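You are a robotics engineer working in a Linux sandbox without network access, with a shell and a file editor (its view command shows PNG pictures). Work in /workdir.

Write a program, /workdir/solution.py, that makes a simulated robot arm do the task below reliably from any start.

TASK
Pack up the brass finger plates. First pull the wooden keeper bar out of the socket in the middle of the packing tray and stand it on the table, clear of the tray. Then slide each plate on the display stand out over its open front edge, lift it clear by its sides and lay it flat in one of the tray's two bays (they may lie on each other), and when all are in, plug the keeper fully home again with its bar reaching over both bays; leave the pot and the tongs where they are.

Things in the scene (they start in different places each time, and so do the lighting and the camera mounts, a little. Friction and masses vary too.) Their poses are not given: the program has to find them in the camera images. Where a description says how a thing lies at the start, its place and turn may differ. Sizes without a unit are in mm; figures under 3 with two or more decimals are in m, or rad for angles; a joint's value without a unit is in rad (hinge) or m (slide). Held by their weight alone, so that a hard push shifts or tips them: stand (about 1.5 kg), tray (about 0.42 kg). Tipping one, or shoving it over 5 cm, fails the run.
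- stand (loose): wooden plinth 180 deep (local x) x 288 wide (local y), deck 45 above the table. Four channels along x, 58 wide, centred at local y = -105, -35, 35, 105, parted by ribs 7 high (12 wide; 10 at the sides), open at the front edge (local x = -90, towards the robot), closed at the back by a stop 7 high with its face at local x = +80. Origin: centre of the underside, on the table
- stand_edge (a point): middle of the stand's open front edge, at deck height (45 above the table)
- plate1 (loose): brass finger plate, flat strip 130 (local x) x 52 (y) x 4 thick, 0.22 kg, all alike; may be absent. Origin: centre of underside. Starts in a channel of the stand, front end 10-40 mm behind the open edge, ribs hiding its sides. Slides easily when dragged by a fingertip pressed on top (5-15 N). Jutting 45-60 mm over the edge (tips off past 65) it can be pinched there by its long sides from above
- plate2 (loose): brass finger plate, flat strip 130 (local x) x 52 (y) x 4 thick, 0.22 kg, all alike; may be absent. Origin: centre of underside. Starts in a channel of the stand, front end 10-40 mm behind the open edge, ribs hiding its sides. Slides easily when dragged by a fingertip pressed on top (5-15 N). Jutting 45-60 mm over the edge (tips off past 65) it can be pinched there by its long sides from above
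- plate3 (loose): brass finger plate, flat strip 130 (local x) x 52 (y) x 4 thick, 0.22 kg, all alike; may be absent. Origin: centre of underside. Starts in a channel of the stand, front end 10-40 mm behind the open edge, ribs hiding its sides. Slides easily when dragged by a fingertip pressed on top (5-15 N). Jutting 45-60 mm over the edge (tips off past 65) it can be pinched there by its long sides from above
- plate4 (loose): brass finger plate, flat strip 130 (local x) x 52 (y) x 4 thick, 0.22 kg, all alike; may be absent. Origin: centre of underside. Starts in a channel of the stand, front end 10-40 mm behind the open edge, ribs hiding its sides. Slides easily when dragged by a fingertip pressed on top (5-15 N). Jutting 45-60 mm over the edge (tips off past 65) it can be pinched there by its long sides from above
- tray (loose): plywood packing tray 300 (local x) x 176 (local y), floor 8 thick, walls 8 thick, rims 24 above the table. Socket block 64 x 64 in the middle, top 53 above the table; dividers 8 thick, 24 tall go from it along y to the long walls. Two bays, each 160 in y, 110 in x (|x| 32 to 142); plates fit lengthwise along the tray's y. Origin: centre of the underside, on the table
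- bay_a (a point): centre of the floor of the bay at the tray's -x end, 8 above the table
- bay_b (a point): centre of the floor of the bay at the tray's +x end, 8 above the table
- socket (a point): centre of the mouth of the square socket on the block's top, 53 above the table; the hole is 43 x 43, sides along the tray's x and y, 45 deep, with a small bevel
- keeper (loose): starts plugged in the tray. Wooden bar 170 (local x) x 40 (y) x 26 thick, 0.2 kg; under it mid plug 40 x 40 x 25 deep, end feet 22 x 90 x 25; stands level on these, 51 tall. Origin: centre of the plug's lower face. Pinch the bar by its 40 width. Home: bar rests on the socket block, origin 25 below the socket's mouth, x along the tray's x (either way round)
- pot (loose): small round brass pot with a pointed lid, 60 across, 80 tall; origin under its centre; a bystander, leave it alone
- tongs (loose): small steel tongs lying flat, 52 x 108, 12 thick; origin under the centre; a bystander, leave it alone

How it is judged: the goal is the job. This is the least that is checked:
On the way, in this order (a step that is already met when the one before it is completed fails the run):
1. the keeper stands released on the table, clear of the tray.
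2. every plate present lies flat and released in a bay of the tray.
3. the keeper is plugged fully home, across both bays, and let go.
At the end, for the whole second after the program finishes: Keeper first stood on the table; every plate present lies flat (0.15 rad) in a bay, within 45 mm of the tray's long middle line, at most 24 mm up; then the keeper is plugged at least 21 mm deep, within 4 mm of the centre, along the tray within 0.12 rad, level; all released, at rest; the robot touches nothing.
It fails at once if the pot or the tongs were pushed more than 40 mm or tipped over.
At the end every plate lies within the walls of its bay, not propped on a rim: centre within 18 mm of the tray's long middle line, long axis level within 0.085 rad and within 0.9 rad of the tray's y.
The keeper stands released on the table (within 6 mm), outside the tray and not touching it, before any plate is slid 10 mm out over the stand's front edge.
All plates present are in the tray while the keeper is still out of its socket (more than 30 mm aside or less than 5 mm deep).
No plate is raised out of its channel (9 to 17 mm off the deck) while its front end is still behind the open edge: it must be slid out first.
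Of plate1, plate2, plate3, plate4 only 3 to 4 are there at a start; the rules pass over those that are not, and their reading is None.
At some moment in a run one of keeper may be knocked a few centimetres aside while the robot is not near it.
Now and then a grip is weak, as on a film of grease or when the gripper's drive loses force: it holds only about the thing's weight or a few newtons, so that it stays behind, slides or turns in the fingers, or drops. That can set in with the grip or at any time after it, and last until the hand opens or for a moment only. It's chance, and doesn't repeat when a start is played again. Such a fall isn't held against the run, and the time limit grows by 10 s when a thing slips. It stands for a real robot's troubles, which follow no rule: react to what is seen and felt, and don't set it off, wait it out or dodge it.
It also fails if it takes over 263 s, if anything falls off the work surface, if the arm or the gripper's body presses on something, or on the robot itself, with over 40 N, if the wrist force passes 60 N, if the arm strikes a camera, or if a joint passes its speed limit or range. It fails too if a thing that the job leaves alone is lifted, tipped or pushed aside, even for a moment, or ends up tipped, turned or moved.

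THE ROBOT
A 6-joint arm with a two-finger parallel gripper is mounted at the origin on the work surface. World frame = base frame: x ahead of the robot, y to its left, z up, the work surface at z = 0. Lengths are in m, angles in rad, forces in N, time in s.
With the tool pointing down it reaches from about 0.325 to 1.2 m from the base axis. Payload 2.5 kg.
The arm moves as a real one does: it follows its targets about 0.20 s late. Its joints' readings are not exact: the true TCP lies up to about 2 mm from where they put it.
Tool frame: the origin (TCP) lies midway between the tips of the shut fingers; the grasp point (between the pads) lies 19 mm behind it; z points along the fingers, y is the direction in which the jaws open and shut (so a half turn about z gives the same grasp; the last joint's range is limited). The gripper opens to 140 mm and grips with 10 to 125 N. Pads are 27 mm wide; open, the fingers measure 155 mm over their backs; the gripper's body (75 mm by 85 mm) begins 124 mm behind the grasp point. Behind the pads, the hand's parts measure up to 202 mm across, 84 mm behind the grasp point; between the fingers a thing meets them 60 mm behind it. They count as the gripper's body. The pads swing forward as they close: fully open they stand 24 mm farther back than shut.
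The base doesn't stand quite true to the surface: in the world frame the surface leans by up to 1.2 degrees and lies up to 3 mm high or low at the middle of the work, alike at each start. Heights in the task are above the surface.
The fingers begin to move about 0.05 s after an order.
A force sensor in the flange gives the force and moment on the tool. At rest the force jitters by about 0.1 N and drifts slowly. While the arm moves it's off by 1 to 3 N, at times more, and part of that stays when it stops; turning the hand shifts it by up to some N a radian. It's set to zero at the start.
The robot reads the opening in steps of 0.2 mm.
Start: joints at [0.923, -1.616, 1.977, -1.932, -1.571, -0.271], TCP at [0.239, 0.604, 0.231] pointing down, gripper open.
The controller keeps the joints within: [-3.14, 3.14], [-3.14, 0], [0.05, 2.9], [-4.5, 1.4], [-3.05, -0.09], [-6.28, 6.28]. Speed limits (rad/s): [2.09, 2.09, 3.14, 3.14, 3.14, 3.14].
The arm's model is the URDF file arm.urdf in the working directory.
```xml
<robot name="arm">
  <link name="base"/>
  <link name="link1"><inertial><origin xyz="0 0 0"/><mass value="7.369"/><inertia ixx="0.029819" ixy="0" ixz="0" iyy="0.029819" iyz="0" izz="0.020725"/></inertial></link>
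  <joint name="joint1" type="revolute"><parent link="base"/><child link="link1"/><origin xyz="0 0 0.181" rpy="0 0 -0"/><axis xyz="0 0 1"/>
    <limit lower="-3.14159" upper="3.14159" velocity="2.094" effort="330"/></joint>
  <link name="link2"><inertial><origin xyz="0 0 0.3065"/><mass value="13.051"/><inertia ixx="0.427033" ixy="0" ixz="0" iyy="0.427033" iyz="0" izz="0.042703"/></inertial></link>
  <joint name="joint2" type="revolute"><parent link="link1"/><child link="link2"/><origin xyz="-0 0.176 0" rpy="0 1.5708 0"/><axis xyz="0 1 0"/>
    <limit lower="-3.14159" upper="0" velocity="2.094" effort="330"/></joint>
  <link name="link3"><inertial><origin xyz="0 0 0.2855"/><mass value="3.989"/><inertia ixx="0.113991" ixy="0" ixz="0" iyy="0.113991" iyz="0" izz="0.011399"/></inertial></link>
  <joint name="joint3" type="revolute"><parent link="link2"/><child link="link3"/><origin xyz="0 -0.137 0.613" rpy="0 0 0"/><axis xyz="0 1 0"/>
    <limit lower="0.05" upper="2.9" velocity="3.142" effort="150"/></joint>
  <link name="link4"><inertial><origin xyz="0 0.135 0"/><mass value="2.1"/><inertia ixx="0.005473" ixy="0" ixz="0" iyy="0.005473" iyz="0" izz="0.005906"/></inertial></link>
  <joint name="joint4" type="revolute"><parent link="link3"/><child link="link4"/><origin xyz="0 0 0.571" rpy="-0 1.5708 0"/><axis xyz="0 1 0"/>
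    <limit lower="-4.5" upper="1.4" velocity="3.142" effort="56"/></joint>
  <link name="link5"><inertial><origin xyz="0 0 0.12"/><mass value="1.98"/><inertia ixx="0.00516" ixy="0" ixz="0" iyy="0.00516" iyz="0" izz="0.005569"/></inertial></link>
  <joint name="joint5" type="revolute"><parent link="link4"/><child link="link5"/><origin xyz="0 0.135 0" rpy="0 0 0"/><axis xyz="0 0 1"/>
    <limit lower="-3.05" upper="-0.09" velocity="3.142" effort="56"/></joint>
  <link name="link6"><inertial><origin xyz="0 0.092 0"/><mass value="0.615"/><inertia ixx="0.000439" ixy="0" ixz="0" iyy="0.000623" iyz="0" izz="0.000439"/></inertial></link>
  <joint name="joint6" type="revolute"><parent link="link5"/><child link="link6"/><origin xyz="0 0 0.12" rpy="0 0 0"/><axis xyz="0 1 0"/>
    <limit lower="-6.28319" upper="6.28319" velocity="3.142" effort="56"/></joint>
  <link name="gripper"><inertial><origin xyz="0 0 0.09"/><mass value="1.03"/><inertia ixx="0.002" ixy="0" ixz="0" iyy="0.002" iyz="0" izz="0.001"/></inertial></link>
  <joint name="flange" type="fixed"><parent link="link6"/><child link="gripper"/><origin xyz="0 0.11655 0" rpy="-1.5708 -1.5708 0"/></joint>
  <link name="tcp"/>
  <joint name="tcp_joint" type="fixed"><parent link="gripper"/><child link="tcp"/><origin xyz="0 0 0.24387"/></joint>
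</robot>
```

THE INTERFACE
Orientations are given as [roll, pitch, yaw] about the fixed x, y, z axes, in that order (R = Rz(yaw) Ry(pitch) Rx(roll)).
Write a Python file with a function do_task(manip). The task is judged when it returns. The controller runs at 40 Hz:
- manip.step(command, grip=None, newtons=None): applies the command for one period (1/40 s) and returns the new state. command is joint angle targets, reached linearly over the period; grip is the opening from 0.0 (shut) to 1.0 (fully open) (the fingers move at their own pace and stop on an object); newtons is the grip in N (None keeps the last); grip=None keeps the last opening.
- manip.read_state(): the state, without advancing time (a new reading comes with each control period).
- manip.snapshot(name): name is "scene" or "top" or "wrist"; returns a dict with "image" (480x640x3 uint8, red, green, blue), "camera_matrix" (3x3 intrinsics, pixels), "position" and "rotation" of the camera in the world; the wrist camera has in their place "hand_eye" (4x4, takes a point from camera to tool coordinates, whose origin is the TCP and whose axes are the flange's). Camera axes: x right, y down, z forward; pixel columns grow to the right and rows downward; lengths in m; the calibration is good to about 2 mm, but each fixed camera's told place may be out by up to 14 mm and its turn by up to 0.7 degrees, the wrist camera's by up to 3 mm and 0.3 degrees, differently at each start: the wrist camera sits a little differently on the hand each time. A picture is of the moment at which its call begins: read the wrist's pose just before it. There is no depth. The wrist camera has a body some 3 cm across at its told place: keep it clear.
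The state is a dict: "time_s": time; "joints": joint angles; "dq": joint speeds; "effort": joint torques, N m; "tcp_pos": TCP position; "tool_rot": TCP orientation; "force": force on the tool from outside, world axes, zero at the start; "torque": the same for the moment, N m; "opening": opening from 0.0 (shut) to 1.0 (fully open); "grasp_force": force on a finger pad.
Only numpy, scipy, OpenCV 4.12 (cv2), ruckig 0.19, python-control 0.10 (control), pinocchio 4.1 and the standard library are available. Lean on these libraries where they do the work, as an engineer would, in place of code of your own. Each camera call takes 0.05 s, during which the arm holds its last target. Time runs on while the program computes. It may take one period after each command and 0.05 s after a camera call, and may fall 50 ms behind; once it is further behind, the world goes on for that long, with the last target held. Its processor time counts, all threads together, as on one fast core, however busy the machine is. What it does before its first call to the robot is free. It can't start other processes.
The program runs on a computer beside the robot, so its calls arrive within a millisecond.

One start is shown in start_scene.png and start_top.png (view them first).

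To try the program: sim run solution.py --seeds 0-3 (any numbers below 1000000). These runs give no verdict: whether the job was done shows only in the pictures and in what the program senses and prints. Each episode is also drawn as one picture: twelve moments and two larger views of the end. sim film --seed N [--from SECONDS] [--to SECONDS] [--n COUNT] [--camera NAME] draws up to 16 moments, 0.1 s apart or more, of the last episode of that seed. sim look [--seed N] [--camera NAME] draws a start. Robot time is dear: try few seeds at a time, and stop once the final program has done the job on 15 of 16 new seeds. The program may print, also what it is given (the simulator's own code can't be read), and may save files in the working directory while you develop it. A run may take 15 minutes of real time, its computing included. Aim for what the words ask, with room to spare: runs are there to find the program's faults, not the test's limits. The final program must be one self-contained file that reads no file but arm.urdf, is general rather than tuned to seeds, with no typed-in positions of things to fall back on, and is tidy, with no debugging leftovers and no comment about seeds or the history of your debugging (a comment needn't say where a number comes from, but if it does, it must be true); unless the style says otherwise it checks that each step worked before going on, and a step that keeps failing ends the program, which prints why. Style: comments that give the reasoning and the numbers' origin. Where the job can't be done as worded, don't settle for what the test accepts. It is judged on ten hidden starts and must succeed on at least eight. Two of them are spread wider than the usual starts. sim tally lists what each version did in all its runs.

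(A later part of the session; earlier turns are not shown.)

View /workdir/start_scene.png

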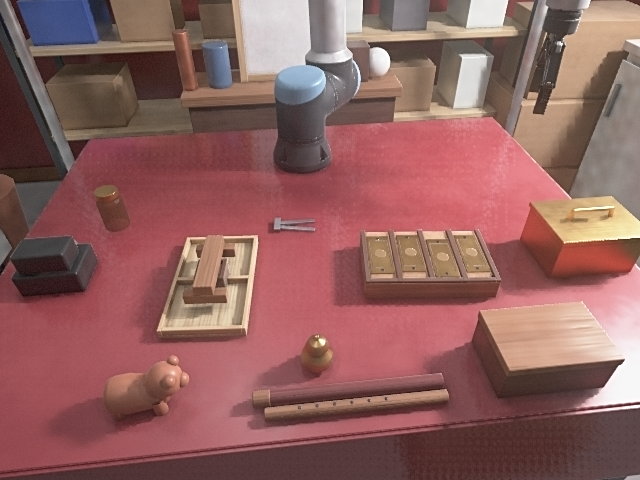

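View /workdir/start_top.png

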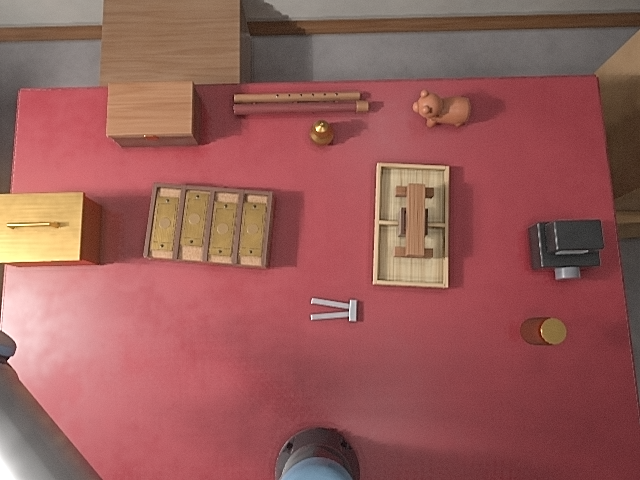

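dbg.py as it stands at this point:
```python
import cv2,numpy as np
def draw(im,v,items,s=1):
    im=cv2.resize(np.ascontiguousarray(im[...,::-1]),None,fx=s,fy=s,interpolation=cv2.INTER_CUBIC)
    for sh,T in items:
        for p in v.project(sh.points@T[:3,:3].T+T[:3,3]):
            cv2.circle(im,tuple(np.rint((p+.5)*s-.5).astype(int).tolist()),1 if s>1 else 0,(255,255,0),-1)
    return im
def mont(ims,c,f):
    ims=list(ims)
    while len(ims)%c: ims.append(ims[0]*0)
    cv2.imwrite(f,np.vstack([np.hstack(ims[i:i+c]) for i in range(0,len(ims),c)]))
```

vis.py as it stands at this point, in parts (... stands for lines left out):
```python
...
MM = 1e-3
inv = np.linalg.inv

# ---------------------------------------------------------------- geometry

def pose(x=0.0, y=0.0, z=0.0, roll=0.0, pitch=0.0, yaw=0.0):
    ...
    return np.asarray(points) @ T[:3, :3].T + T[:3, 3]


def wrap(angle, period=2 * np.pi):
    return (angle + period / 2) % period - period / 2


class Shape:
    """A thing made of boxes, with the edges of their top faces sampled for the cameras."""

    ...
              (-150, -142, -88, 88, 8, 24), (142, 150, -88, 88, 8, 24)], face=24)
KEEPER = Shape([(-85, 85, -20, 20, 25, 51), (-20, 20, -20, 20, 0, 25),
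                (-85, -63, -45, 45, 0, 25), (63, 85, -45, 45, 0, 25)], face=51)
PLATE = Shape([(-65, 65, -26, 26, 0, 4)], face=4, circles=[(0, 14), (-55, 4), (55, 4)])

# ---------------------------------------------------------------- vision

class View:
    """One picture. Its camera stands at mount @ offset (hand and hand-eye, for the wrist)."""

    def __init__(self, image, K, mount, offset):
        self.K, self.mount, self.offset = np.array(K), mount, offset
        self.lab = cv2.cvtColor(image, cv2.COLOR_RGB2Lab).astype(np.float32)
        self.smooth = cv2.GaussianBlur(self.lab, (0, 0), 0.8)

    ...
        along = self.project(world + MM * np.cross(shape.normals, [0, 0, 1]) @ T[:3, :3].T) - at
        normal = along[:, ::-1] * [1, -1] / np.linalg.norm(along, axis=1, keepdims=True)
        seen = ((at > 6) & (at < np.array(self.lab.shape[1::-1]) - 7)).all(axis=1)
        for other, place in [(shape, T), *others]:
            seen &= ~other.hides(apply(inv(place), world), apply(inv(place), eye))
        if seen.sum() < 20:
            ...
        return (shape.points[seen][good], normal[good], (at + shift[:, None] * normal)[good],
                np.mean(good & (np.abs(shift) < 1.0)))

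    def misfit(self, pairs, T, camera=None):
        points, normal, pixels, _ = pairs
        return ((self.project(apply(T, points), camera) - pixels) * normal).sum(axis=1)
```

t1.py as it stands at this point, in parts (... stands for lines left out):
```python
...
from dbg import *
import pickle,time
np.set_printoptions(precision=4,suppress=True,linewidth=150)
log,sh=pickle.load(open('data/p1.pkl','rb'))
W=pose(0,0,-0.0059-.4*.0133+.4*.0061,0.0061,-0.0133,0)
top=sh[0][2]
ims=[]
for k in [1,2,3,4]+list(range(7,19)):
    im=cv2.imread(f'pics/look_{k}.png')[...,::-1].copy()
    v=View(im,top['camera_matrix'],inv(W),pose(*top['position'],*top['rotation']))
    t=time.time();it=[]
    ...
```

```bash
cd /workdir; cat > head.txt <<'E'
"""Pack the brass finger plates into the tray and plug the keeper over them.

1. Survey. The top camera finds the stand, the tray and the bare table. Three fingertip touches
   give the table's plane; all poses from then on are in that plane's frame. Four wrist pictures
   correct the wrist camera's mounting and place the stand and the tray.
2. The keeper is pulled out and stood on bare table.
3. Each plate is dragged out with the shut fingertips, pinched where it juts and laid in a bay.
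4. The keeper is found again (it may have been knocked) and plugged in.

Things are located by fitting the edges of their known shapes to the pictures. Every step is checked
by a fresh picture. What slips is put down or looked for, then gripped anew; a step that keeps
failing ends the program with the reason printed.

Lengths are in m, angles in rad, forces in N; poses are 4x4 matrices. Sizes of things and of the hand
are those of the task's description unless said otherwise.
"""
from functools import lru_cache
from itertools import combinations, product

import cv2
import numpy as np
import pinocchio as pin
from ruckig import InputParameter, Ruckig, Trajectory
from scipy.optimize import least_squares

MM = 1e-3
DT = 1 / 40
STROKE = 140 * MM
inv = np.linalg.inv

CHANNELS = np.array([-105, -35, 35, 105]) * MM
EDGE, DECK = -90 * MM, 45 * MM           # the stand's open front edge (local x) and its deck
BAY_X, BAY_FLOOR = 87 * MM, 8 * MM       # the bays' middles lie at +-BAY_X in the tray
MOUTH, HOME = 53 * MM, 28 * MM           # heights of the socket's mouth and of the plugged keeper
PLATE_WIDTH, PLATE_THICK, BAR_WIDTH = 52 * MM, 4 * MM, 40 * MM

JUT = 54 * MM            # aimed-for overhang: room for a 27 mm pad, 11 mm short of tipping off
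CARRY_Z = 68 * MM        # underside of a carried thing: 15 mm above the socket block and the ribs
TRAVEL_Z = 140 * MM      # empty fingertips: well above the pot and the plugged keeper (80 mm)
# Fingertip contact measured 20 to 50 N/mm stiff and takes about 0.1 s to back out of, so this
# speed keeps the peak near 25 N.
FEEL_SPEED = 5 * MM
DRAG_FORCE = 9.0         # within the 5 to 15 N that drags a plate
GRIP_FORCE = 70.0        # a plate held by its end needs friction torque as well as friction force
BUMP_FORCE = 12.0        # well above the sensor's 1 to 3 N error in motion, far below the 60 N limit
TRIES = 5


class Failure(Exception):
    """A step can't be done: the program ends."""


class Mishap(Exception):
    """One try went wrong (a slip, a bump): look again and repeat it."""

E
python3 - <<'E'
s=open('vis.py').read()
s=s[s.index('# ---------------------------------------------------------------- geometry'):]
open('solution.py','w').write(open('head.txt').read()+'\n'+s)
E
python3 - <<'E'
s=open('/workdir/solution.py').read()
s=s.replace('''PLATE = Shape([(-65, 65, -26, 26, 0, 4)], face=4, circles=[(0, 14), (-55, 4), (55, 4)])
''','''# The plate's centre disc and its two screws were measured in wrist pictures.
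PLATE = Shape([(-65, 65, -26, 26, 0, 4)], face=4, circles=[(0, 14), (-55, 4), (55, 4)])


def tip_rise(opening):
    """How far the fingertips stand back from the TCP: an arc that gives 24 mm when fully open."""
    link, shut = 100 * MM, -0.049
    return link * (np.sqrt(1 - shut ** 2) - np.sqrt(1 - (shut + opening / 2 / link) ** 2))


@lru_cache(maxsize=None)
def fingers(opening_mm):
    """The fingers' rough bulk in the hand's frame: each one's pad, its back and its linkage."""
    y, z = opening_mm / 2, tip_rise(opening_mm * MM) / MM
    boxes = [(-14, 14, y, y + 7.5, z, z + 65), (-14, 14, y, y + 16, z + 36, z + 65),
             (-19, 19, max(y - 12, 0), y + 31, z + 58, z + 90), (-19, 19, y / 3, y + 31, z + 90, 145)]
    return Shape(boxes + [(x0, x1, -y1, -y0, z0, z1) for x0, x1, y0, y1, z0, z1 in boxes], face=0)

''')
s=s.replace('''    def __init__(self, image, K, mount, offset):
        self.K, self.mount, self.offset = np.array(K), mount, offset
''','''    def __init__(self, image, K, mount, offset, screens=()):
        self.K, self.mount, self.offset, self.screens = np.array(K), mount, offset, screens
''').replace("[(shape, T), *others]:","[(shape, T), *self.screens, *others]:")
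s=s.replace('''def wrap(angle''','''def heading(T):
    return np.arctan2(T[1, 0], T[0, 0])


def tilt(T):
    return np.arccos(np.clip(T[2, 2], -1, 1))


def levelled(T, z):
    return pose(T[0, 3], T[1, 3], z, yaw=heading(T))


def apart(A, B):
    """Distance between two poses, seen from above."""
    return np.linalg.norm(A[:2, 3] - B[:2, 3])


def wrap(angle''')
s=s.replace('''class Shape:''','''def facing(T, yaw):
    """Of a symmetric thing's two equal poses, the one that heads nearer to yaw."""
    return T if np.cos(heading(T) - yaw) >= 0 else T @ pose(yaw=np.pi)


class Shape:''')
s=s.replace('''    def misfit(self''','''    def colour(self, points):
        """Median L, a, b of the picture at the points (a and b are 0 for grey)."""
        at = self.project(points).astype(np.float32)
        return np.median(cv2.remap(self.smooth, at[None], None, cv2.INTER_LINEAR)[0], axis=0) - [0, 128, 128]

    def misfit(self''')
s+='''

def is_brass(view, T):
    """Whether the face of a plate at T is yellow enough not to be the deck or the tray's floor."""
    field = np.array(list(product((-42, -34, -26, 26, 34, 42), (-12, 0, 12), [4]))) * MM
    light, red, yellow = view.colour(apply(T, field))
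    return yellow - red > 0.13 * light


def hunt(views, shape, centre, reach, heights):
    """All poses, tilted ones too, at which the shape fits near centre: (support, pose), best first."""
    yaws = np.arange(0, np.pi, np.pi / 30)
    found = []
    for z in heights:
        for guess in views[0].search(shape, centre, reach, z, yaws, 2.5 * MM, count=3):
            for pitch in (0, -0.35, 0.35):
                T, support = refine(views[:1], shape, guess @ pose(pitch=pitch), FREE, reaches=(12, 8, 5, 3))
                if support > 0.55:
                    T, support = refine(views, shape, T, FREE, reaches=(6, 3, 2))
                    found.append((support, T))
                if support > 0.85:
                    break
    return sorted(found, key=lambda item: -item[0])


def calibrate(sightings, places):
    """Fit the hand-eye transform and the things' level poses to (view, shape, pose) sightings.

    The told mounting may be 3 mm out, twice the socket's play. Seen with the hand turned different
    ways and from different heights, that error moves while the thing stays, which separates them."""
    shapes, told = list(places), sightings[0][0].offset
    pairs = [view.match(shape, T, 2) for view, shape, T in sightings]

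    def unpack(p):
        return (nudge(told, FREE, p[:6]),
                {s: nudge(places[s], LEVEL, p[6 + 3 * i:9 + 3 * i]) for i, s in enumerate(shapes)})

    def misfit(p):
        offset, poses = unpack(p)
        return np.concatenate([view.misfit(pair, poses[shape], view.mount @ offset)
                               for (view, shape, _), pair in zip(sightings, pairs)])

    fit = least_squares(misfit, np.zeros(6 + 3 * len(shapes)), loss="soft_l1", f_scale=0.5,
                        x_scale="jac", max_nfev=30)
    if np.median(np.abs(fit.fun)) > 1.0:
        raise Failure("the wrist pictures of the tray and the stand don't agree")
    return unpack(fit.x)


class Room:
    """Map of the bare table, from the top camera."""

    CELL, CORNER, SIZE = 5 * MM, np.array([0.0, -0.8]), (220, 320)

    def __init__(self, view, things):
        i, j = np.meshgrid(*map(np.arange, self.SIZE))
        self.xy = self.CORNER + self.CELL * np.dstack([i, j])
        plan = view.plan(self.CORNER, self.SIZE, 0.0, self.CELL)
        chroma = (plan[..., 1] - 128) + 1j * (plan[..., 2] - 128)
        # Most of the map is table, so its colour is the median; shade and glare keep its hue.
        table = np.median(chroma.real) + 1j * np.median(chroma.imag)
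        bare = (np.abs(np.angle(chroma / table)) < 0.3) & (np.abs(chroma) > 0.3 * np.abs(table))
        cells = np.c_[self.xy.reshape(-1, 2), np.zeros(i.size)]
        eye = view.camera[:3, 3]
        known = np.any([shape.hides(apply(inv(T), cells), apply(inv(T), eye)) for shape, T in things], axis=0)
        known = known.reshape(i.shape)
        self.clear = self._distances(bare & ~known)
        self.unknown = self._distances(bare | (self._distances(~known) < 15 * MM))

    def _distances(self, free):
        return cv2.distanceTransform(np.pad(free, 1).astype(np.uint8), cv2.DIST_L2, 5)[1:-1, 1:-1] * self.CELL

    def from_bystanders(self, points):
        """Least distance from the points to anything other than the stand and the tray."""
        nearest = np.linalg.norm(self.xy[0, 0] - self.CORNER) * 0
        i, j = np.rint((np.asarray(points)[:, :2] - self.xy[0, 0]) / self.CELL).astype(int).T
        return self.unknown[j.clip(0, self.SIZE[1] - 1), i.clip(0, self.SIZE[0] - 1)].min()

    def spots(self, clearance):
        """Points every 20 mm that the arm reaches with ease and that have this much room."""
        xy, clear = self.xy[::4, ::4], self.clear[::4, ::4]
        radius = np.linalg.norm(xy, axis=2)
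        return xy[(clear >= clearance) & (radius > 0.42) & (radius < 0.9)]


# ---------------------------------------------------------------- arm

class Arm:
    """Moves the hand: the tool frame turned half about x, so that z is up when it points down."""

    FLIP = pose(roll=np.pi)

    def __init__(self, manip):
        self.manip = manip
        self.model = pin.buildModelFromUrdf("arm.urdf")
        self.data, self.tcp = self.model.createData(), self.model.getFrameId("tcp")
        self.state = manip.read_state()
        self.joints = np.array(self.state["joints"])
        self.table = np.eye(4)      # the table's pose in the world
        self.hand_eye = None
        self.target = coords(self.hand)
        self.order = {}             # the gripper's standing order
        self.load_width = None      # the opening at which a thing is held

    @property
    def hand(self):
        return inv(self.table) @ pose(*self.state["tcp_pos"], *self.state["tool_rot"]) @ self.FLIP

    @property
    def opening(self):
        return self.state["opening"] * STROKE

    @property
    def force(self):
        return np.array(self.state["force"])

    def set_table(self, table):
        self.target = coords(inv(table) @ self.table @ pose(*self.target))
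        self.table = table

    def step(self, target=None):
        if target is not None:
            self.target = np.array(target)
            self.joints = self._solve(self.table @ pose(*self.target) @ self.FLIP)
        self.state = self.manip.step(self.joints, **self.order)

    def _solve(self, goal):
        """Newton's inverse kinematics from the last joints, refusing what the arm can't follow."""
        q = self.joints.copy()
        for _ in range(10):
            J = pin.computeFrameJacobian(self.model, self.data, q, self.tcp, pin.LOCAL_WORLD_ALIGNED)
            now = pin.updateFramePlacement(self.model, self.data, self.tcp)
            error = np.r_[goal[:3, 3] - now.translation, pin.log3(goal[:3, :3] @ now.rotation.T)]
            if np.abs(error).max() < 1e-6:
                if np.all((q > self.model.lowerPositionLimit) & (q < self.model.upperPositionLimit)):
                    return q
                break
            q += np.linalg.solve(J, error)
        raise Failure(f"the arm can't reach {goal[:3, 3].round(3)}")

    def rest(self, seconds):
        """Hold still and return the mean force, the zero for what is felt next."""
        forces = []
        for _ in range(round(seconds / DT)):
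            self.step()
            forces.append(self.force)
        return np.mean(forces[len(forces) // 2:], axis=0)

    def halt(self, rise=0.0):
        """Drop the lead that the target has over the arm, which would otherwise go on pushing."""
        here = coords(self.hand)
        here[2] += rise
        here[5] = self.target[5] + wrap(here[5] - self.target[5])
        self.step(here)
        self.rest(0.25)

    def _course(self, T, speed):
        """Targets along a straight line to T, one a period, jerk-limited."""
        start, goal = self.target, coords(T)
        goal[5] = start[5] + wrap(goal[5] - start[5])
        if abs(goal[5]) > 4.7:      # the last joint ends at 2 pi, and the base adds up to pi / 2
            goal[5] = wrap(goal[5])
        # A radian counts as 0.3 m, so that wrist and base together stay within their speed limits.
        length = max(np.linalg.norm(goal[:3] - start[:3]), 0.3 * np.abs(goal[3:] - start[3:]).max(), 1e-6)
        order, path = InputParameter(1), Trajectory(1)
        order.target_position = [length]
        order.max_velocity, order.max_acceleration, order.max_jerk = [speed], [1.0], [8.0]
        Ruckig(1).calculate(order, path)
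        for t in np.arange(DT, path.duration + DT, DT):
            yield start + (goal - start) * path.at_time(min(t, path.duration))[0][0] / length

    def _check_load(self):
        if self.load_width is not None and self.opening < self.load_width - 3 * MM:
            self.load_width = None
            self.halt()
            raise Mishap("it slipped out of the fingers")

    def move(self, T, speed=0.4, within=1.5 * MM):
        """Go straight to T and wait for the lagging arm; a bump or a lost load stops it."""
        zero = self.force

        def watch():
            self._check_load()
            if np.linalg.norm(self.force - zero) > BUMP_FORCE:
                self.halt(rise=1 * MM)
                raise Mishap("the hand met something")

        for target in self._course(T, speed):
            self.step(target)
            watch()
        for _ in range(40):
            off = coords(inv(T) @ self.hand)
            if np.linalg.norm(off[:3]) < within and np.abs(off[3:]).max() < within / 0.3:
                break
            self.step()
            watch()

    def rise(self, z, speed=0.3):
        if self.target[2] < z - MM:
            self.move(pose(z=z - self.target[2]) @ pose(*self.target), speed, within=8 * MM)

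    def travel(self, T, within=1.5 * MM):
        """Take the empty hand to T over everything in the work area."""
        self.rise(TRAVEL_Z - 20 * MM)
        if T[2, 3] < TRAVEL_Z - 20 * MM:
            self.move(levelled(T, TRAVEL_Z), within=8 * MM)
        self.move(T, within=within)

    def feel(self, depth, limit=3.0):
        """Go down slowly by up to depth; stop at a force of limit and return whether it was met."""
        zero = self.rest(0.2)
        for target in self._course(pose(z=-depth) @ pose(*self.target), FEEL_SPEED):
            self.step(target)
            self._check_load()
            if self.force[2] - zero[2] > limit:
                self.halt(rise=0.1 * MM)
                return True
        self.rest(0.3)
        return self.force[2] - zero[2] > limit

    def press(self, newtons, zero, course=None):
        """Hold a downward force: in place until it is reached, or all along a course of targets."""
        z, error = self.target[2], 0.0
        for count, target in enumerate([self.target] * 120 if course is None else course):
            error = self.force[2] - zero[2] - newtons
            if error > 25:
                self.halt(rise=2 * MM)
                raise Mishap("the fingertips jammed")
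            if course is None and count > 6 and abs(error) < 1.5:
                return
            # 0.08 mm/s a newton: with 20 to 50 N/mm and the arm's 0.2 s lag this doesn't ring.
            z += 0.08 * MM * error * DT
            self.step(np.r_[target[:2], z, target[3:]])
        if course is None:
            raise Mishap("the fingertips found nothing firm to press on")

    def drag(self, depth, shift):
        """Feel down for a thing's top, press on it and pull it along by shift (x, y)."""
        zero = self.rest(0.2)
        if not self.feel(depth):
            raise Mishap("the fingertips found nothing to drag")
        self.press(DRAG_FORCE, zero)
        course = list(self._course(pose(*shift) @ pose(*self.target), 35 * MM))
        self.press(DRAG_FORCE, zero, course + course[-1:] * 14)     # the arm needs 0.35 s to catch up
        self.step(self.target + [0, 0, 1 * MM, 0, 0, 0])
        self.rest(0.2)

    def open(self, width, wait=True):
        self.load_width = None
        self.order = dict(grip=width / STROKE, newtons=GRIP_FORCE)
        for _ in range(60 if wait else 0):
            if abs(self.opening - width) < 1.5 * MM:
                break
            self.step()

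    def pinch(self, width):
        """Shut the fingers on a thing of this width."""
        self.order = dict(grip=0.0, newtons=GRIP_FORCE)
        self.rest(0.5)
        if abs(self.opening - width) > 3 * MM:
            raise Mishap(f"the fingers shut to {self.opening / MM:.0f} mm instead of {width / MM:.0f}")
        self.load_width = width

    def wrist_view(self):
        self.state = self.manip.read_state()
        hand, shot = self.hand, self.manip.snapshot("wrist")
        if self.hand_eye is None:
            self.hand_eye = self.FLIP @ np.array(shot["hand_eye"])
        return View(shot["image"], shot["camera_matrix"], hand, self.hand_eye,
                    [(fingers(round(self.opening / MM)), hand)])

    def top_view(self):
        shot = self.manip.snapshot("top")
        return View(shot["image"], shot["camera_matrix"], inv(self.table),
                    pose(*shot["position"], *shot["rotation"]))

    def look_at(self, T, height=TRAVEL_Z):
        """A picture with T in the part that the open fingers leave free, 20 mm ahead of the TCP."""
        self.rise(TRAVEL_Z - 20 * MM)
        self.open(STROKE, wait=False)
        self.move(levelled(T, height) @ pose(x=-20 * MM), within=0.5 * MM)
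        self.open(STROKE)
        return self.wrist_view()


# ---------------------------------------------------------------- the job

def jut(stand, plate):
    """How far the plate's front end stands out over the stand's open edge."""
    return EDGE - apply(inv(stand) @ plate, [[-65 * MM, 0, 0], [65 * MM, 0, 0]])[:, 0].min()


def same_place(A, B):
    return (apart(A, B) < 2.5 * MM and abs(A[2, 3] - B[2, 3]) < 2.5 * MM
            and abs(wrap(heading(A) - heading(B), np.pi)) < 0.04)


class Job:
    def __init__(self, manip):
        self.arm = Arm(manip)
        self.stand = self.tray = self.keeper = self.room = None
        self.waiting = []           # plates still in their channels, in the stand's frame
        self.packed = []            # plates lying in the bays, in the tray's frame
        self.held = None            # the gripped thing's pose in the hand

    def say(self, text):
        print(f"[{self.arm.state['time_s']:5.1f} s] {text}")

    def run(self):
        self.survey()
        self.persist("standing the keeper on the table", self.park_keeper)
        while self.waiting:
            self.pack_plate()
        self.check_packing()
        self.persist("plugging the keeper in", self.plug_keeper)
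        self.say(f"done: {len(self.packed)} plates packed and the keeper is home")

    def persist(self, what, attempt):
        """Repeat attempt() until it reports that it has seen its goal reached."""
        reason = "it didn't end up in place"
        for _ in range(2 * TRIES):
            try:
                if attempt():
                    return
            except Mishap as mishap:
                reason = str(mishap)
                self.say(f"{what}: {reason}; looking again")
                self.let_go()
        raise Failure(f"{what} keeps failing: {reason}")

    def let_go(self):
        """Open just enough to free what is between the fingers, and leave upwards."""
        arm = self.arm
        if arm.order["grip"] == 0 and arm.opening > 5 * MM:
            arm.open(arm.opening + 12 * MM)
            arm.rest(0.15)
        arm.load_width = None
        arm.move(pose(z=15 * MM) @ pose(*arm.target), 0.1, within=8 * MM)
        arm.rise(TRAVEL_Z - 20 * MM)

    # ---- survey

    def survey(self):
        arm, top = self.arm, self.arm.top_view()
        rough = {}
        for shape, name in ((STAND, "stand"), (TRAY, "tray")):
            # Both look the same after a half turn; the stand's open edge is the one towards the robot.
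            guess, = top.search(shape, (0.6, 0.0), 0.5, 0.0, np.radians(np.arange(-90, 90, 5)), 4 * MM)
            rough[shape], support = refine([top], shape, guess, LEVEL, reaches=(3, 2))
            if support < 0.4:
                raise Failure(f"the top camera doesn't show the {name}")
        self.stand, self.tray = rough[STAND], rough[TRAY]
        self.room = Room(top, [*rough.items(), (KEEPER, self.tray @ pose(z=HOME))])
        self.touch_table()

        sightings, places = [], {}
        for shape, turn, height in ((STAND, 0, 0.2), (TRAY, -np.pi / 2, 0.2), (TRAY, 0, 0.13), (TRAY, np.pi / 2, 0.17)):
            view = arm.look_at(rough[shape] @ pose(yaw=turn), height)
            places[shape] = self.relocate(view, shape, rough[shape])
            sightings.append((view, shape, places[shape]))
        arm.hand_eye, places = calibrate(sightings, places)
        self.stand, self.tray = places[STAND], places[TRAY]
        self.keeper = self.tray @ pose(z=HOME)
        # The top camera may be some cm out; the two things now known show by how much.
        self.room.xy += np.mean([places[s][:2, 3] - rough[s][:2, 3] for s in places], axis=0)
        view = sightings[0][0]
        view.offset = arm.hand_eye
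        self.waiting = self.plates_in_channels(view)
        self.say(f"found the tray and the stand, with {len(self.waiting)} plates")
        if len(self.waiting) < 3:
            raise Failure("there should be three or four plates on the stand")

    def touch_table(self):
        """Find the table's plane. It may lean 1.2 degrees, and a plate is only 4 mm thick."""
        arm = self.arm
        spots = self.room.spots(80 * MM)
        near = np.min([np.linalg.norm(spots - T[:2, 3], axis=1) for T in (self.stand, self.tray)], axis=0)
        spots = spots[(near < 0.3) & (spots[:, 0] > 0.34)]
        if len(spots) < 3:
            raise Failure("there is no bare table to touch")
        hull = cv2.convexHull(spots.astype(np.float32))[:, 0]
        triangle = max(combinations(hull, 3), key=lambda corners: cv2.contourArea(np.array(corners)))
        arm.open(0.0, wait=False)
        touched = []
        for x, y in sorted(triangle, key=lambda p: -p[1]):
            arm.move(pose(x, y, 0.2), within=10 * MM)
            arm.move(pose(x, y, 15 * MM))       # lean, offset and joint error can add up to 14 mm
            zero = arm.rest(0.2)
            if not arm.feel(30 * MM):
                raise Failure("the fingertips didn't find the table")
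            arm.press(4.0, zero)
            touched.append(arm.hand[:3, 3])
            arm.rise(0.2)
        touched = np.array(touched)
        dx, dy, z = np.linalg.solve(np.c_[touched[:, :2], np.ones(3)], touched[:, 2])
        if np.hypot(dx, dy) > np.radians(1.6):
            raise Failure("the table's touched points don't lie in a nearly level plane")
        arm.set_table(pose(z=z, roll=dy, pitch=-dx))

    def relocate(self, view, shape, T):
        """The stand's or the tray's pose in a wrist picture, searching 50 mm about T."""
        guess, = view.search(shape, T[:3, 3], 50 * MM, 0.0, heading(T) + np.arange(-4, 5) * 0.025, 2 * MM)
        T, support = refine([view], shape, guess, LEVEL)
        if support < 0.5:
            raise Failure("the wrist camera doesn't show the stand or the tray where it should be")
        return T

    def track(self, view, shape, T, others=()):
        """As relocate(), for a thing that has most likely stayed where it was."""
        fit, support = refine([view], shape, T, LEVEL, others, reaches=(3, 2))
        return fit if support > 0.7 else self.relocate(view, shape, T)

    def plates_in_channels(self, view):
        """The plates in their starting places, in the stand's frame; the one nearest the tray first."""
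        plates = []
        for y in CHANNELS:
            start = self.stand @ pose(y=y, z=DECK)
            guess, = view.search(PLATE, start[:3, 3], 22 * MM, DECK, [heading(start)], 1 * MM)
            T, support = refine([view], PLATE, guess, LEVEL, reaches=(3, 2))
            if support > 0.6 and is_brass(view, T):
                plates.append(T)
        return [inv(self.stand) @ T for T in sorted(plates, key=lambda T: apart(T, self.tray))]

    # ---- gripping and carrying

    def obstacles(self):
        return [(STAND, self.stand), (TRAY, self.tray), (KEEPER, self.keeper),
                *[(PLATE, self.stand @ T) for T in self.waiting], *[(PLATE, self.tray @ T) for T in self.packed]]

    def has_room(self, hand, width, opening, but=None):
        """Whether the fingers can stand at this pose and shut from opening to width."""
        outline = np.array(list(product(np.linspace(-1, 1, 7), (0, 1), (0, 1))))
        points = []
        for gap in (width, opening):
            shape = fingers(round(gap / MM))
            for lo, hi in zip(shape.lo, shape.hi):
                # 2 mm to spare at the sides, for the errors of the arm and the camera.
                lo, hi = lo - [2 * MM, 0, 0], hi + [2 * MM, 0, 0]
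                points.append(lo + (hi - lo) * np.c_[(outline[:, 0] + 1) / 2, outline[:, 1:]])
        points = np.concatenate(points)
        points[:, 1] += 1.5 * MM * np.sign(points[:, 1])
        points = apply(hand, points)
        low = points[points[:, 2] < 20 * MM]
        return (points[:, 2].min() > 0 and (len(low) == 0 or self.room.from_bystanders(low) > 5 * MM)
                and not any(shape.contains(apply(inv(T), points)).any()
                            for shape, T in self.obstacles() if shape is not but))

    def plan_grip(self, shape, T, width, depths):
        """A hand pose and an opening to pinch the thing's long sides as near its middle as can be.

        depths: where the fingertips may end, as heights in the thing's frame, the best first.
        The hand rolls with the thing, but needn't pitch with it: the sides stay parallel to the pads."""
        roll, pitch, yaw = coords(T)[3:]
        if abs(roll) > 0.6:
            return None
        for x, depth, spare in product(sorted(np.arange(-52, 53, 2) * MM, key=abs), depths, (20 * MM, 10 * MM)):
            centre = apply(T, [x, 0, depth])
            hand = pose(*centre, np.arcsin(np.sin(roll) * np.cos(pitch)), 0, yaw) @ pose(z=-tip_rise(width))
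            if self.has_room(hand, width, width + spare, but=KEEPER if shape is KEEPER else None):
                return hand, width + spare
        return None

    def take(self, shape, T, width, grip):
        """Pinch the thing at T, lift it straight up to carrying height and see how it sits."""
        arm, (hand, opening) = self.arm, grip
        arm.open(opening, wait=False)
        over = hand @ pose(z=35 * MM)
        if apart(arm.hand, over) > 30 * MM and arm.target[2] < TRAVEL_Z - 25 * MM:
            arm.travel(over)
        arm.move(over)
        arm.open(opening)
        arm.move(hand, 0.05, within=0.4 * MM)
        arm.pinch(width)
        self.held = inv(arm.hand) @ T
        lowest = apply(T, shape.points * [1, 1, 0])[:, 2].min()
        arm.move(pose(z=max(CARRY_Z - lowest, 20 * MM)) @ pose(*arm.target), 0.08)
        self.check_hold(shape, settling=True)

    def check_hold(self, shape, settling=False):
        """See how the thing sits in the fingers. If it has slid or turned, put it down."""
        view = self.arm.wrist_view()
        fits = []
        for pitch in (0, 0.25, 0.5, 0.8):       # a plate held by its end swings down about the pinch
            guess = view.mount @ pose(pitch=pitch * np.sign(self.held[0, 3])) @ self.held
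            fits.append(refine([view], shape, guess, FREE, reaches=(8, 5, 3, 2)))
            if fits[-1][1] > 0.75:
                break
        T, support = max(fits, key=lambda fit: fit[1])
        now = inv(view.mount) @ T
        change = coords(inv(self.held) @ now)
        self.say(f"DBG hold {coords(now).round(4)} {support:.2f} change {change.round(4)}")
        slack = 1.5 if settling else 1.0
        if support > 0.5:
            self.held = now
            if np.linalg.norm(change[:3]) < slack * 5 * MM and np.abs(change[3:]).max() < slack * 0.08:
                return
        self.put_down(shape)
        raise Mishap("it moved in the fingers")

    def put_down(self, shape):
        """Lower a badly held thing onto what is beneath it, with a grip light enough to let it swing flat."""
        arm = self.arm
        arm.order = dict(grip=0.0, newtons=10.0)
        T = arm.hand @ self.held
        flat = levelled(T, 0.0)
        # Draw back as it swings, so that its low end stays where it touched down.
        low = min(apply(T, [[shape.lo[0, 0], 0, 0], [shape.hi[0, 0], 0, 0]]), key=lambda p: p[2])
        arm_length = low - arm.hand[:3, 3]
        back = -arm_length[:2] * (np.linalg.norm(arm_length) / np.linalg.norm(arm_length[:2]) - 1)
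        back = back * (tilt(T) > 0.15)
        outline = np.r_[apply(flat, shape.points), apply(arm.hand, fingers(round(arm.opening / MM)).points)]
        outline = np.r_[outline, outline + [*back, 0]]
        ground = max([0.0] + [place[2, 3] + top
                              for other, place in self.obstacles() if other is not shape or shape is PLATE
                              for top in np.unique(other.hi[:, 2])
                              if other.contains(apply(inv(place), outline) * [1, 1, 0] + [0, 0, top - MM]).any()])
        below = max(0.0, -self.held[2, 3]) if shape is KEEPER else 0.0
        drop = arm.target[2] - below - ground - 8 * MM
        if drop > 0:
            arm.move(pose(*back, -drop) @ pose(*arm.target), 0.04)
        arm.feel(12 * MM)

    def carry(self, shape, T, speed=0.25):
        """Bring the held thing to the pose T and check the grip."""
        self.arm.move(T @ inv(self.held), speed)
        self.check_hold(shape)

    def two_views(self, T):
        """Pictures from two sides: one alone leaves a flat thing's tilt in doubt."""
        spot = facing(levelled(T, 0.0), heading(self.arm.hand))
        return [self.arm.look_at(spot, 0.17), self.arm.look_at(spot @ pose(x=-30 * MM, y=45 * MM), 0.15)]

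    # ---- the keeper

    def find_keeper(self):
        """Look for the keeper where it was last known to be, then round about."""
        arm = self.arm
        last = facing(self.keeper, heading(self.tray))
        view = arm.look_at(last)
        T, support = refine([view], KEEPER, last, FREE)
        if support < 0.75 or not same_place(T, last):
            fits = hunt([view], KEEPER, last[:3, 3], 0.1, (0.0, HOME))
            if not fits:
                raise Failure("the keeper isn't to be seen near where it was")
            T, support = refine(self.two_views(fits[0][1]), KEEPER, fits[0][1], FREE)
            if support < 0.55:
                raise Failure("the keeper doesn't lie so that it can be recognised")
        self.keeper = facing(T, heading(self.tray))
        self.say(f"DBG keeper {coords(self.keeper).round(4)} {support:.2f}")
        return view

    def take_keeper(self):
        # The fingertips end 19 mm down the bar's sides, 7 mm above the socket block.
        grip = self.plan_grip(KEEPER, self.keeper, BAR_WIDTH, (32 * MM, 38 * MM))
        if grip is None:
            raise Failure("there is no room to grip the keeper where it lies")
        self.take(KEEPER, self.keeper, BAR_WIDTH, grip)

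    def parking_place(self):
        """Bare table near the tray, away from the plates' route, reached without crossing a bystander."""
        tray, stand = self.tray[:2, 3], self.stand[:2, 3]
        for clearance in np.array([160, 140, 120, 105]) * MM:       # the keeper's radius is 96 mm
            spots = [p for p in self.room.spots(clearance)
                     if np.linalg.norm(p - stand) > np.linalg.norm(tray - stand) - 50 * MM
                     and self.room.from_bystanders(np.linspace(tray, p, 12)) > 90 * MM]
            if spots:
                return pose(*min(spots, key=lambda p: np.linalg.norm(p - tray)), yaw=heading(self.tray))
        raise Failure("there is no bare table to stand the keeper on")

    def with_keeper(self, action):
        """Run action(), keeping track of where the keeper is left, however it ends."""
        self.take_keeper_guard = None
        self.take_keeper()
        try:
            action()
        finally:
            self.keeper = self.arm.hand @ self.held

    def park_keeper(self):
        self.find_keeper()
        place = self.parking_place()
        if self.keeper[2, 3] < 4 * MM and tilt(self.keeper) < 0.06 and apart(self.keeper, place) < 40 * MM:
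            self.say("the keeper stands on the table")
            return True

        def stand_it():
            self.carry(KEEPER, levelled(place, CARRY_Z))
            self.carry(KEEPER, levelled(place, 20 * MM), 0.15)
            self.arm.move(levelled(place, 5 * MM) @ inv(self.held), 0.05)
            if not self.arm.feel(12 * MM):
                raise Mishap("the keeper didn't meet the table")

        self.with_keeper(stand_it)
        self.let_go()
        return False

    def plug_keeper(self):
        view = self.find_keeper()
        if apart(self.keeper, self.tray) < 30 * MM:
            self.tray = self.track(view, TRAY, self.tray, [(KEEPER, self.keeper)])
            x, y, z, _, _, yaw = coords(inv(self.tray) @ self.keeper)
            self.say(f"DBG home {x:.4f} {y:.4f} {z:.4f} {yaw:.3f} {tilt(self.keeper):.3f}")
            if np.hypot(x, y) < 3 * MM and z < HOME + 3 * MM and abs(yaw) < 0.08 and tilt(self.keeper) < 0.06:
                return True

        def plug_it():
            arm = self.arm
            self.carry(KEEPER, self.tray @ pose(z=CARRY_Z))
            # Tray and keeper in one picture: what error the camera has left is the same for both.
            arm.rest(0.3)
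            view = arm.wrist_view()
            seen, _ = refine([view], KEEPER, view.mount @ self.held, FREE, reaches=(3, 2))
            self.held = inv(view.mount) @ seen
            self.tray = self.track(view, TRAY, self.tray, [(KEEPER, seen)])
            arm.move(self.tray @ pose(z=MOUTH + 4 * MM) @ inv(self.held), 0.05, within=0.3 * MM)
            # 8 N lets the bevel nudge the loose tray into line before this counts as a stop.
            arm.feel(MOUTH - HOME + 10 * MM, limit=8.0)
            depth = MOUTH - (arm.hand @ self.held)[2, 3]
            self.say(f"the plug stopped {depth / MM:.1f} mm deep")

        self.with_keeper(plug_it)
        self.let_go()
        return False

    # ---- the plates

    def in_bay(self, plate):
        """Whether the plate lies flat with all its corners within a bay's walls."""
        T = inv(self.tray) @ plate
        x, y, z = np.abs(apply(T, PLATE.points)).T
        return (x.min() > 31 * MM and x.max() < 143 * MM and y.max() < 81 * MM and abs(T[1, 3]) < 16 * MM
                and T[2, 3] < 23 * MM and abs(T[2, 0]) < 0.06 and abs(T[2, 1]) < 0.11 and abs(T[1, 0]) > 0.7)

    def on_stand(self, plate):
        x, y, z = (inv(self.stand) @ plate)[:3, 3]
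        return EDGE < x < -EDGE and abs(y) < 144 * MM and z > DECK - 5 * MM

    def find_plate(self):
        """Look for the plate in work where it was last known to be, then round about."""
        arm, last = self.arm, self.plate
        spot = facing(last, heading(self.stand) if self.on_stand(last) else heading(arm.hand))
        view = arm.look_at(spot, TRAVEL_Z - 20 * MM)
        if self.on_stand(last):
            self.stand = self.track(view, STAND, self.stand, [(PLATE, last)])
        elif apart(last, self.tray) < 0.2:
            self.tray = self.track(view, TRAY, self.tray, [(PLATE, last)])
        if self.resting:
            guess, = view.search(PLATE, last[:3, 3], 20 * MM, last[2, 3], [heading(last)], 1 * MM)
            T, support = refine([view], PLATE, guess, FREE)
            self.say(f"DBG plate {coords(T).round(4)} {support:.2f} jut {jut(self.stand, T):.4f} tray {coords(inv(self.tray) @ T).round(4)}")
            if support > 0.7 and is_brass(view, T) and tilt(T) < 0.08 and abs(T[2, 3] - last[2, 3]) < 3 * MM:
                # Flat on a known surface: its height is known better than one picture can tell.
                self.plate, _ = refine([view], PLATE, levelled(T, last[2, 3]), LEVEL, reaches=(3, 2))
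                return
        known = [T for shape, T in self.obstacles() if shape is PLATE]
        for shift in ((0, 0), (-0.12, 0), (0.12, 0), (0, 0.15), (0, -0.15)):
            spot = pose(*shift) @ levelled(last, 0.0)
            if np.linalg.norm(spot[:2, 3]) < 0.36:
                continue
            views = self.two_views(spot)
            fits = [T for support, T in hunt(views, PLATE, spot[:3, 3], 0.11, (5 * MM, 40 * MM))
                    if support > 0.6 and is_brass(views[0], T) and not any(same_place(T, K) for K in known)]
            if fits:
                self.plate, support = refine(self.two_views(fits[0]), PLATE, fits[0], FREE)
                self.say(f"DBG hunted {coords(self.plate).round(4)} {support:.2f}")
                return
        raise Failure("a plate has been lost and isn't to be seen")

    def pack_plate(self):
        self.plate, self.resting = self.stand @ self.waiting.pop(0), True
        self.persist(f"packing plate {len(self.packed) + 1}", self.advance_plate)
        self.packed.append(inv(self.tray) @ self.plate)
        self.say(f"plate {len(self.packed)} lies in its bay")

    def advance_plate(self):
        """Look at the plate in work and do the next thing that it needs; True once it is packed."""
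        self.find_plate()
        if self.in_bay(self.plate):
            return True
        if self.on_stand(self.plate):
            self.plate = facing(self.plate, heading(self.stand))
            short = JUT - jut(self.stand, self.plate)
            if short > 8 * MM:
                # Press on the rear half, which stays over the deck.
                self.drag_plate(30 * MM, -short * self.stand[:2, 0])
                return False
        else:
            self.plate = facing(self.plate, heading(self.arm.hand))
        # The tips reach 3 mm below a free plate; on a surface they stop just short of it.
        grip = self.plan_grip(PLATE, self.plate, PLATE_WIDTH, (-3 * MM, 0.8 * MM))
        if grip is None:
            self.drag_plate(0.0, self.way_out())
        else:
            self.move_plate(grip)
        return False

    def way_out(self):
        """Where to drag a plate that lies too close to something for the fingers to fit."""
        here = self.plate[:2, 3]
        x, y, _ = (inv(self.tray) @ self.plate)[:3, 3]
        if self.on_stand(self.plate):
            return -10 * MM * self.stand[:2, 0]
        if abs(x) < 150 * MM and abs(y) < 88 * MM:
            return apply(self.tray, [np.copysign(BAY_X, x), 0, 0])[:2] - here
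        if self.room.from_bystanders(apply(self.plate, PLATE.points)) < 5 * MM:
            raise Failure("a plate lies against a bystander and can't be taken without moving that")
        shift = min(self.room.spots(70 * MM) - here, key=np.linalg.norm)
        return shift * min(1.0, 40 * MM / np.linalg.norm(shift))

    def drag_plate(self, x, shift):
        arm = self.arm
        top = apply(self.plate, [x, 0, PLATE_THICK])
        margin = 2.5 * MM + 15 * MM * np.sin(tilt(self.plate)) + (0 if self.resting else 2 * MM)
        start = pose(*top[:2], top[2] + margin, yaw=heading(self.plate))
        arm.open(0.0)
        arm.move(pose(z=20 * MM) @ start, within=3 * MM)
        arm.move(start, 0.1, within=0.5 * MM)
        arm.drag(margin + 4 * MM, shift)
        self.plate = pose(*shift) @ self.plate
        arm.rise(TRAVEL_Z - 20 * MM)

    def place_in_bay(self):
        """The next plate's pose: on the lower of the two piles, and squarely on its top plate."""
        piles = {side: [T for T in self.packed if T[0, 3] * side > 0] for side in (-1, 1)}
        side = min(piles, key=lambda s: len(piles[s]))
        x, z = side * BAY_X, BAY_FLOOR
        if piles[side]:
            top = piles[side][-1]
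            # 10 mm off the middle still leaves the opened fingers 5 mm from the walls.
            x, z = np.clip(top[0, 3], x - 10 * MM, x + 10 * MM), top[2, 3] + PLATE_THICK
        return self.tray @ pose(x, 0, z, yaw=np.pi / 2)

    def move_plate(self, grip):
        arm, from_stand = self.arm, self.on_stand(self.plate)
        place = self.place_in_bay()
        # Between the stand and the tray lies bare table; the plate turns there and heads for the tray.
        gap = pose(*(self.stand[:2, 3] + self.tray[:2, 3]) / 2, CARRY_Z)
        self.resting, self.held = False, inv(grip[0]) @ self.plate
        try:
            self.take(PLATE, self.plate, PLATE_WIDTH, grip)
            if from_stand:
                # Sideways along the open edge, over channels already emptied, keeping the overhang.
                local = inv(self.stand) @ arm.hand @ self.held
                side = np.sign((inv(self.stand) @ self.tray)[1, 3])
                self.carry(PLATE, self.stand @ pose(local[0, 3], side * 175 * MM, CARRY_Z))
                place = facing(place, heading(self.stand) + side * np.pi / 2)
            else:
                place = facing(place, heading(self.plate))
            gap = gap @ pose(yaw=heading(place))
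            if tilt(self.held) > 0.3:
                # Too steep in the fingers to be laid flat between walls: lay it on the table first.
                arm.move(levelled(gap, arm.target[2]), 0.25)
                self.put_down(PLATE)
                self.let_go()
                return
            if apart(self.plate, self.tray) > apart(gap, self.tray):
                self.carry(PLATE, gap)
            self.carry(PLATE, levelled(place, CARRY_Z))
            # The fingertips are the lowest part: feel for the last 3 mm beneath them.
            hand = place @ inv(self.held)
            tips = apply(hand, [[x, 0, tip_rise(PLATE_WIDTH)] for x in (-14 * MM, 14 * MM)])[:, 2].min()
            above = max(place[2, 3] - tips, 0.0) + 3 * MM
            arm.move(pose(z=above) @ hand, 0.08, within=0.5 * MM)
            arm.feel(above + 2 * MM)
            self.resting = True
        finally:
            self.plate = place if self.resting else arm.hand @ self.held
        self.let_go()

    def check_packing(self):
        """Before the keeper goes on: the stand must be empty."""
        view = self.arm.look_at(self.stand, 0.2)
        self.stand = self.track(view, STAND, self.stand)
        self.waiting = self.plates_in_channels(view)
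        while self.waiting:
            self.pack_plate()


def do_task(manip):
    job = Job(manip)
    try:
        job.run()
    except (Failure, Mishap) as reason:
        job.say(f"stopped: {reason}")
'''
s=s.replace("        nearest = np.linalg.norm(self.xy[0, 0] - self.CORNER) * 0\n","").replace("        self.take_keeper_guard = None\n","")
open('/workdir/solution.py','w').write(s)
E
cat > t2.py <<'E'
from solution import *
from dbg import *
import pickle,time
np.set_printoptions(precision=4,suppress=True,linewidth=150)
log,sh=pickle.load(open('data/p1.pkl','rb'))
top=sh[0][2]
ims=[]
class A: pass
for k in [1,2,3,4]+list(range(7,19)):
    im=cv2.imread(f'pics/look_{k}.png')[...,::-1].copy()
    v=View(im,top['camera_matrix'],np.eye(4),pose(*top['position'],*top['rotation']))
    t=time.time();it=[];qs=[]
    for S in (STAND,TRAY):
        c,=v.search(S,(.6,0),.5,0,np.radians(np.arange(-90,90,5)),4*MM)
        T,q=refine([v],S,c,LEVEL,reaches=(3,2));it.append((S,T));qs.append(round(q,2))
    j=Job.__new__(Job);j.stand,j.tray=it[0][1],it[1][1];j.room=R=Room(v,it+[(KEEPER,j.tray@pose(z=HOME))])
    P=j.parking_place();it.append((KEEPER,P))
    spots=R.spots(.08);near=np.min([np.linalg.norm(spots - T[:2, 3], axis=1) for T in (j.stand, j.tray)], axis=0)
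    spots = spots[(near < 0.3) & (spots[:, 0] > 0.34)]
    hull = cv2.convexHull(spots.astype(np.float32))[:, 0]
    tri = max(combinations(hull, 3), key=lambda corners: cv2.contourArea(np.array(corners)))
    print(k,qs,coords(P),time.time()-t)
    o=draw(im,v,it)
    for p in v.project(np.c_[np.array(tri),[0]*3]):cv2.circle(o,tuple(p.astype(int).tolist()),5,(0,255,0),-1)
    b=R.xy[R.unknown==0]
    for p in v.project(np.c_[b,0*b[:,0]]):cv2.circle(o,tuple(p.astype(int).tolist()),0,(255,0,0),-1)
    ims.append(cv2.resize(o[60:460],None,fx=.75,fy=.75,interpolation=cv2.INTER_AREA))
mont(ims,4,'m1.png')
E
python3 t2.py
```

View /workdir/m1.png

```text
1 [0.56, 0.82] [ 0.72   -0.52    0.      0.     -0.      0.1759] 4.6567511558532715
2 [0.55, 0.57] [ 0.34    0.5     0.      0.      0.     -0.0021] 3.216885566711426
3 [0.76, 0.72] [ 0.72   -0.52    0.      0.      0.     -0.2542] 3.701166868209839
4 [0.71, 0.95] [ 0.38    0.46    0.      0.     -0.      0.0662] 4.011963844299316
7 [0.63, 0.75] [ 0.24   -0.36    0.      0.      0.     -0.1862] 4.408869504928589
8 [0.69, 0.94] [ 0.28    0.34    0.      0.      0.     -0.2275] 4.2070887088775635
9 [0.71, 0.96] [ 0.18    0.46    0.      0.     -0.      0.2155] 3.2738659381866455
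10 [0.81, 0.95] [ 0.36    0.46    0.      0.     -0.      0.1211] 3.54276442527771
11 [0.73, 0.95] [ 0.4     0.48    0.      0.      0.     -0.2399] 3.2487919330596924
12 [0.63, 0.7] [ 0.72   -0.5     0.      0.     -0.      0.1042] 3.1816747188568115
13 [0.69, 0.79] [ 0.72   -0.52    0.      0.      0.     -0.1336] 3.0011520385742188
14 [0.69, 0.82] [ 0.22   -0.36    0.      0.      0.     -0.1898] 3.125342607498169
15 [0.66, 0.95] [ 0.18    0.44    0.      0.      0.     -0.2098] 3.1946208477020264
16 [0.7, 0.95] [ 0.28   0.32   0.     0.     0.    -0.246] 3.3713889122009277
17 [0.69, 0.88] [ 0.38    0.48    0.      0.     -0.      0.0838] 4.508129119873047
18 [0.68, 0.82] [ 0.34    0.44    0.      0.     -0.      0.0099] 4.545109748840332
```

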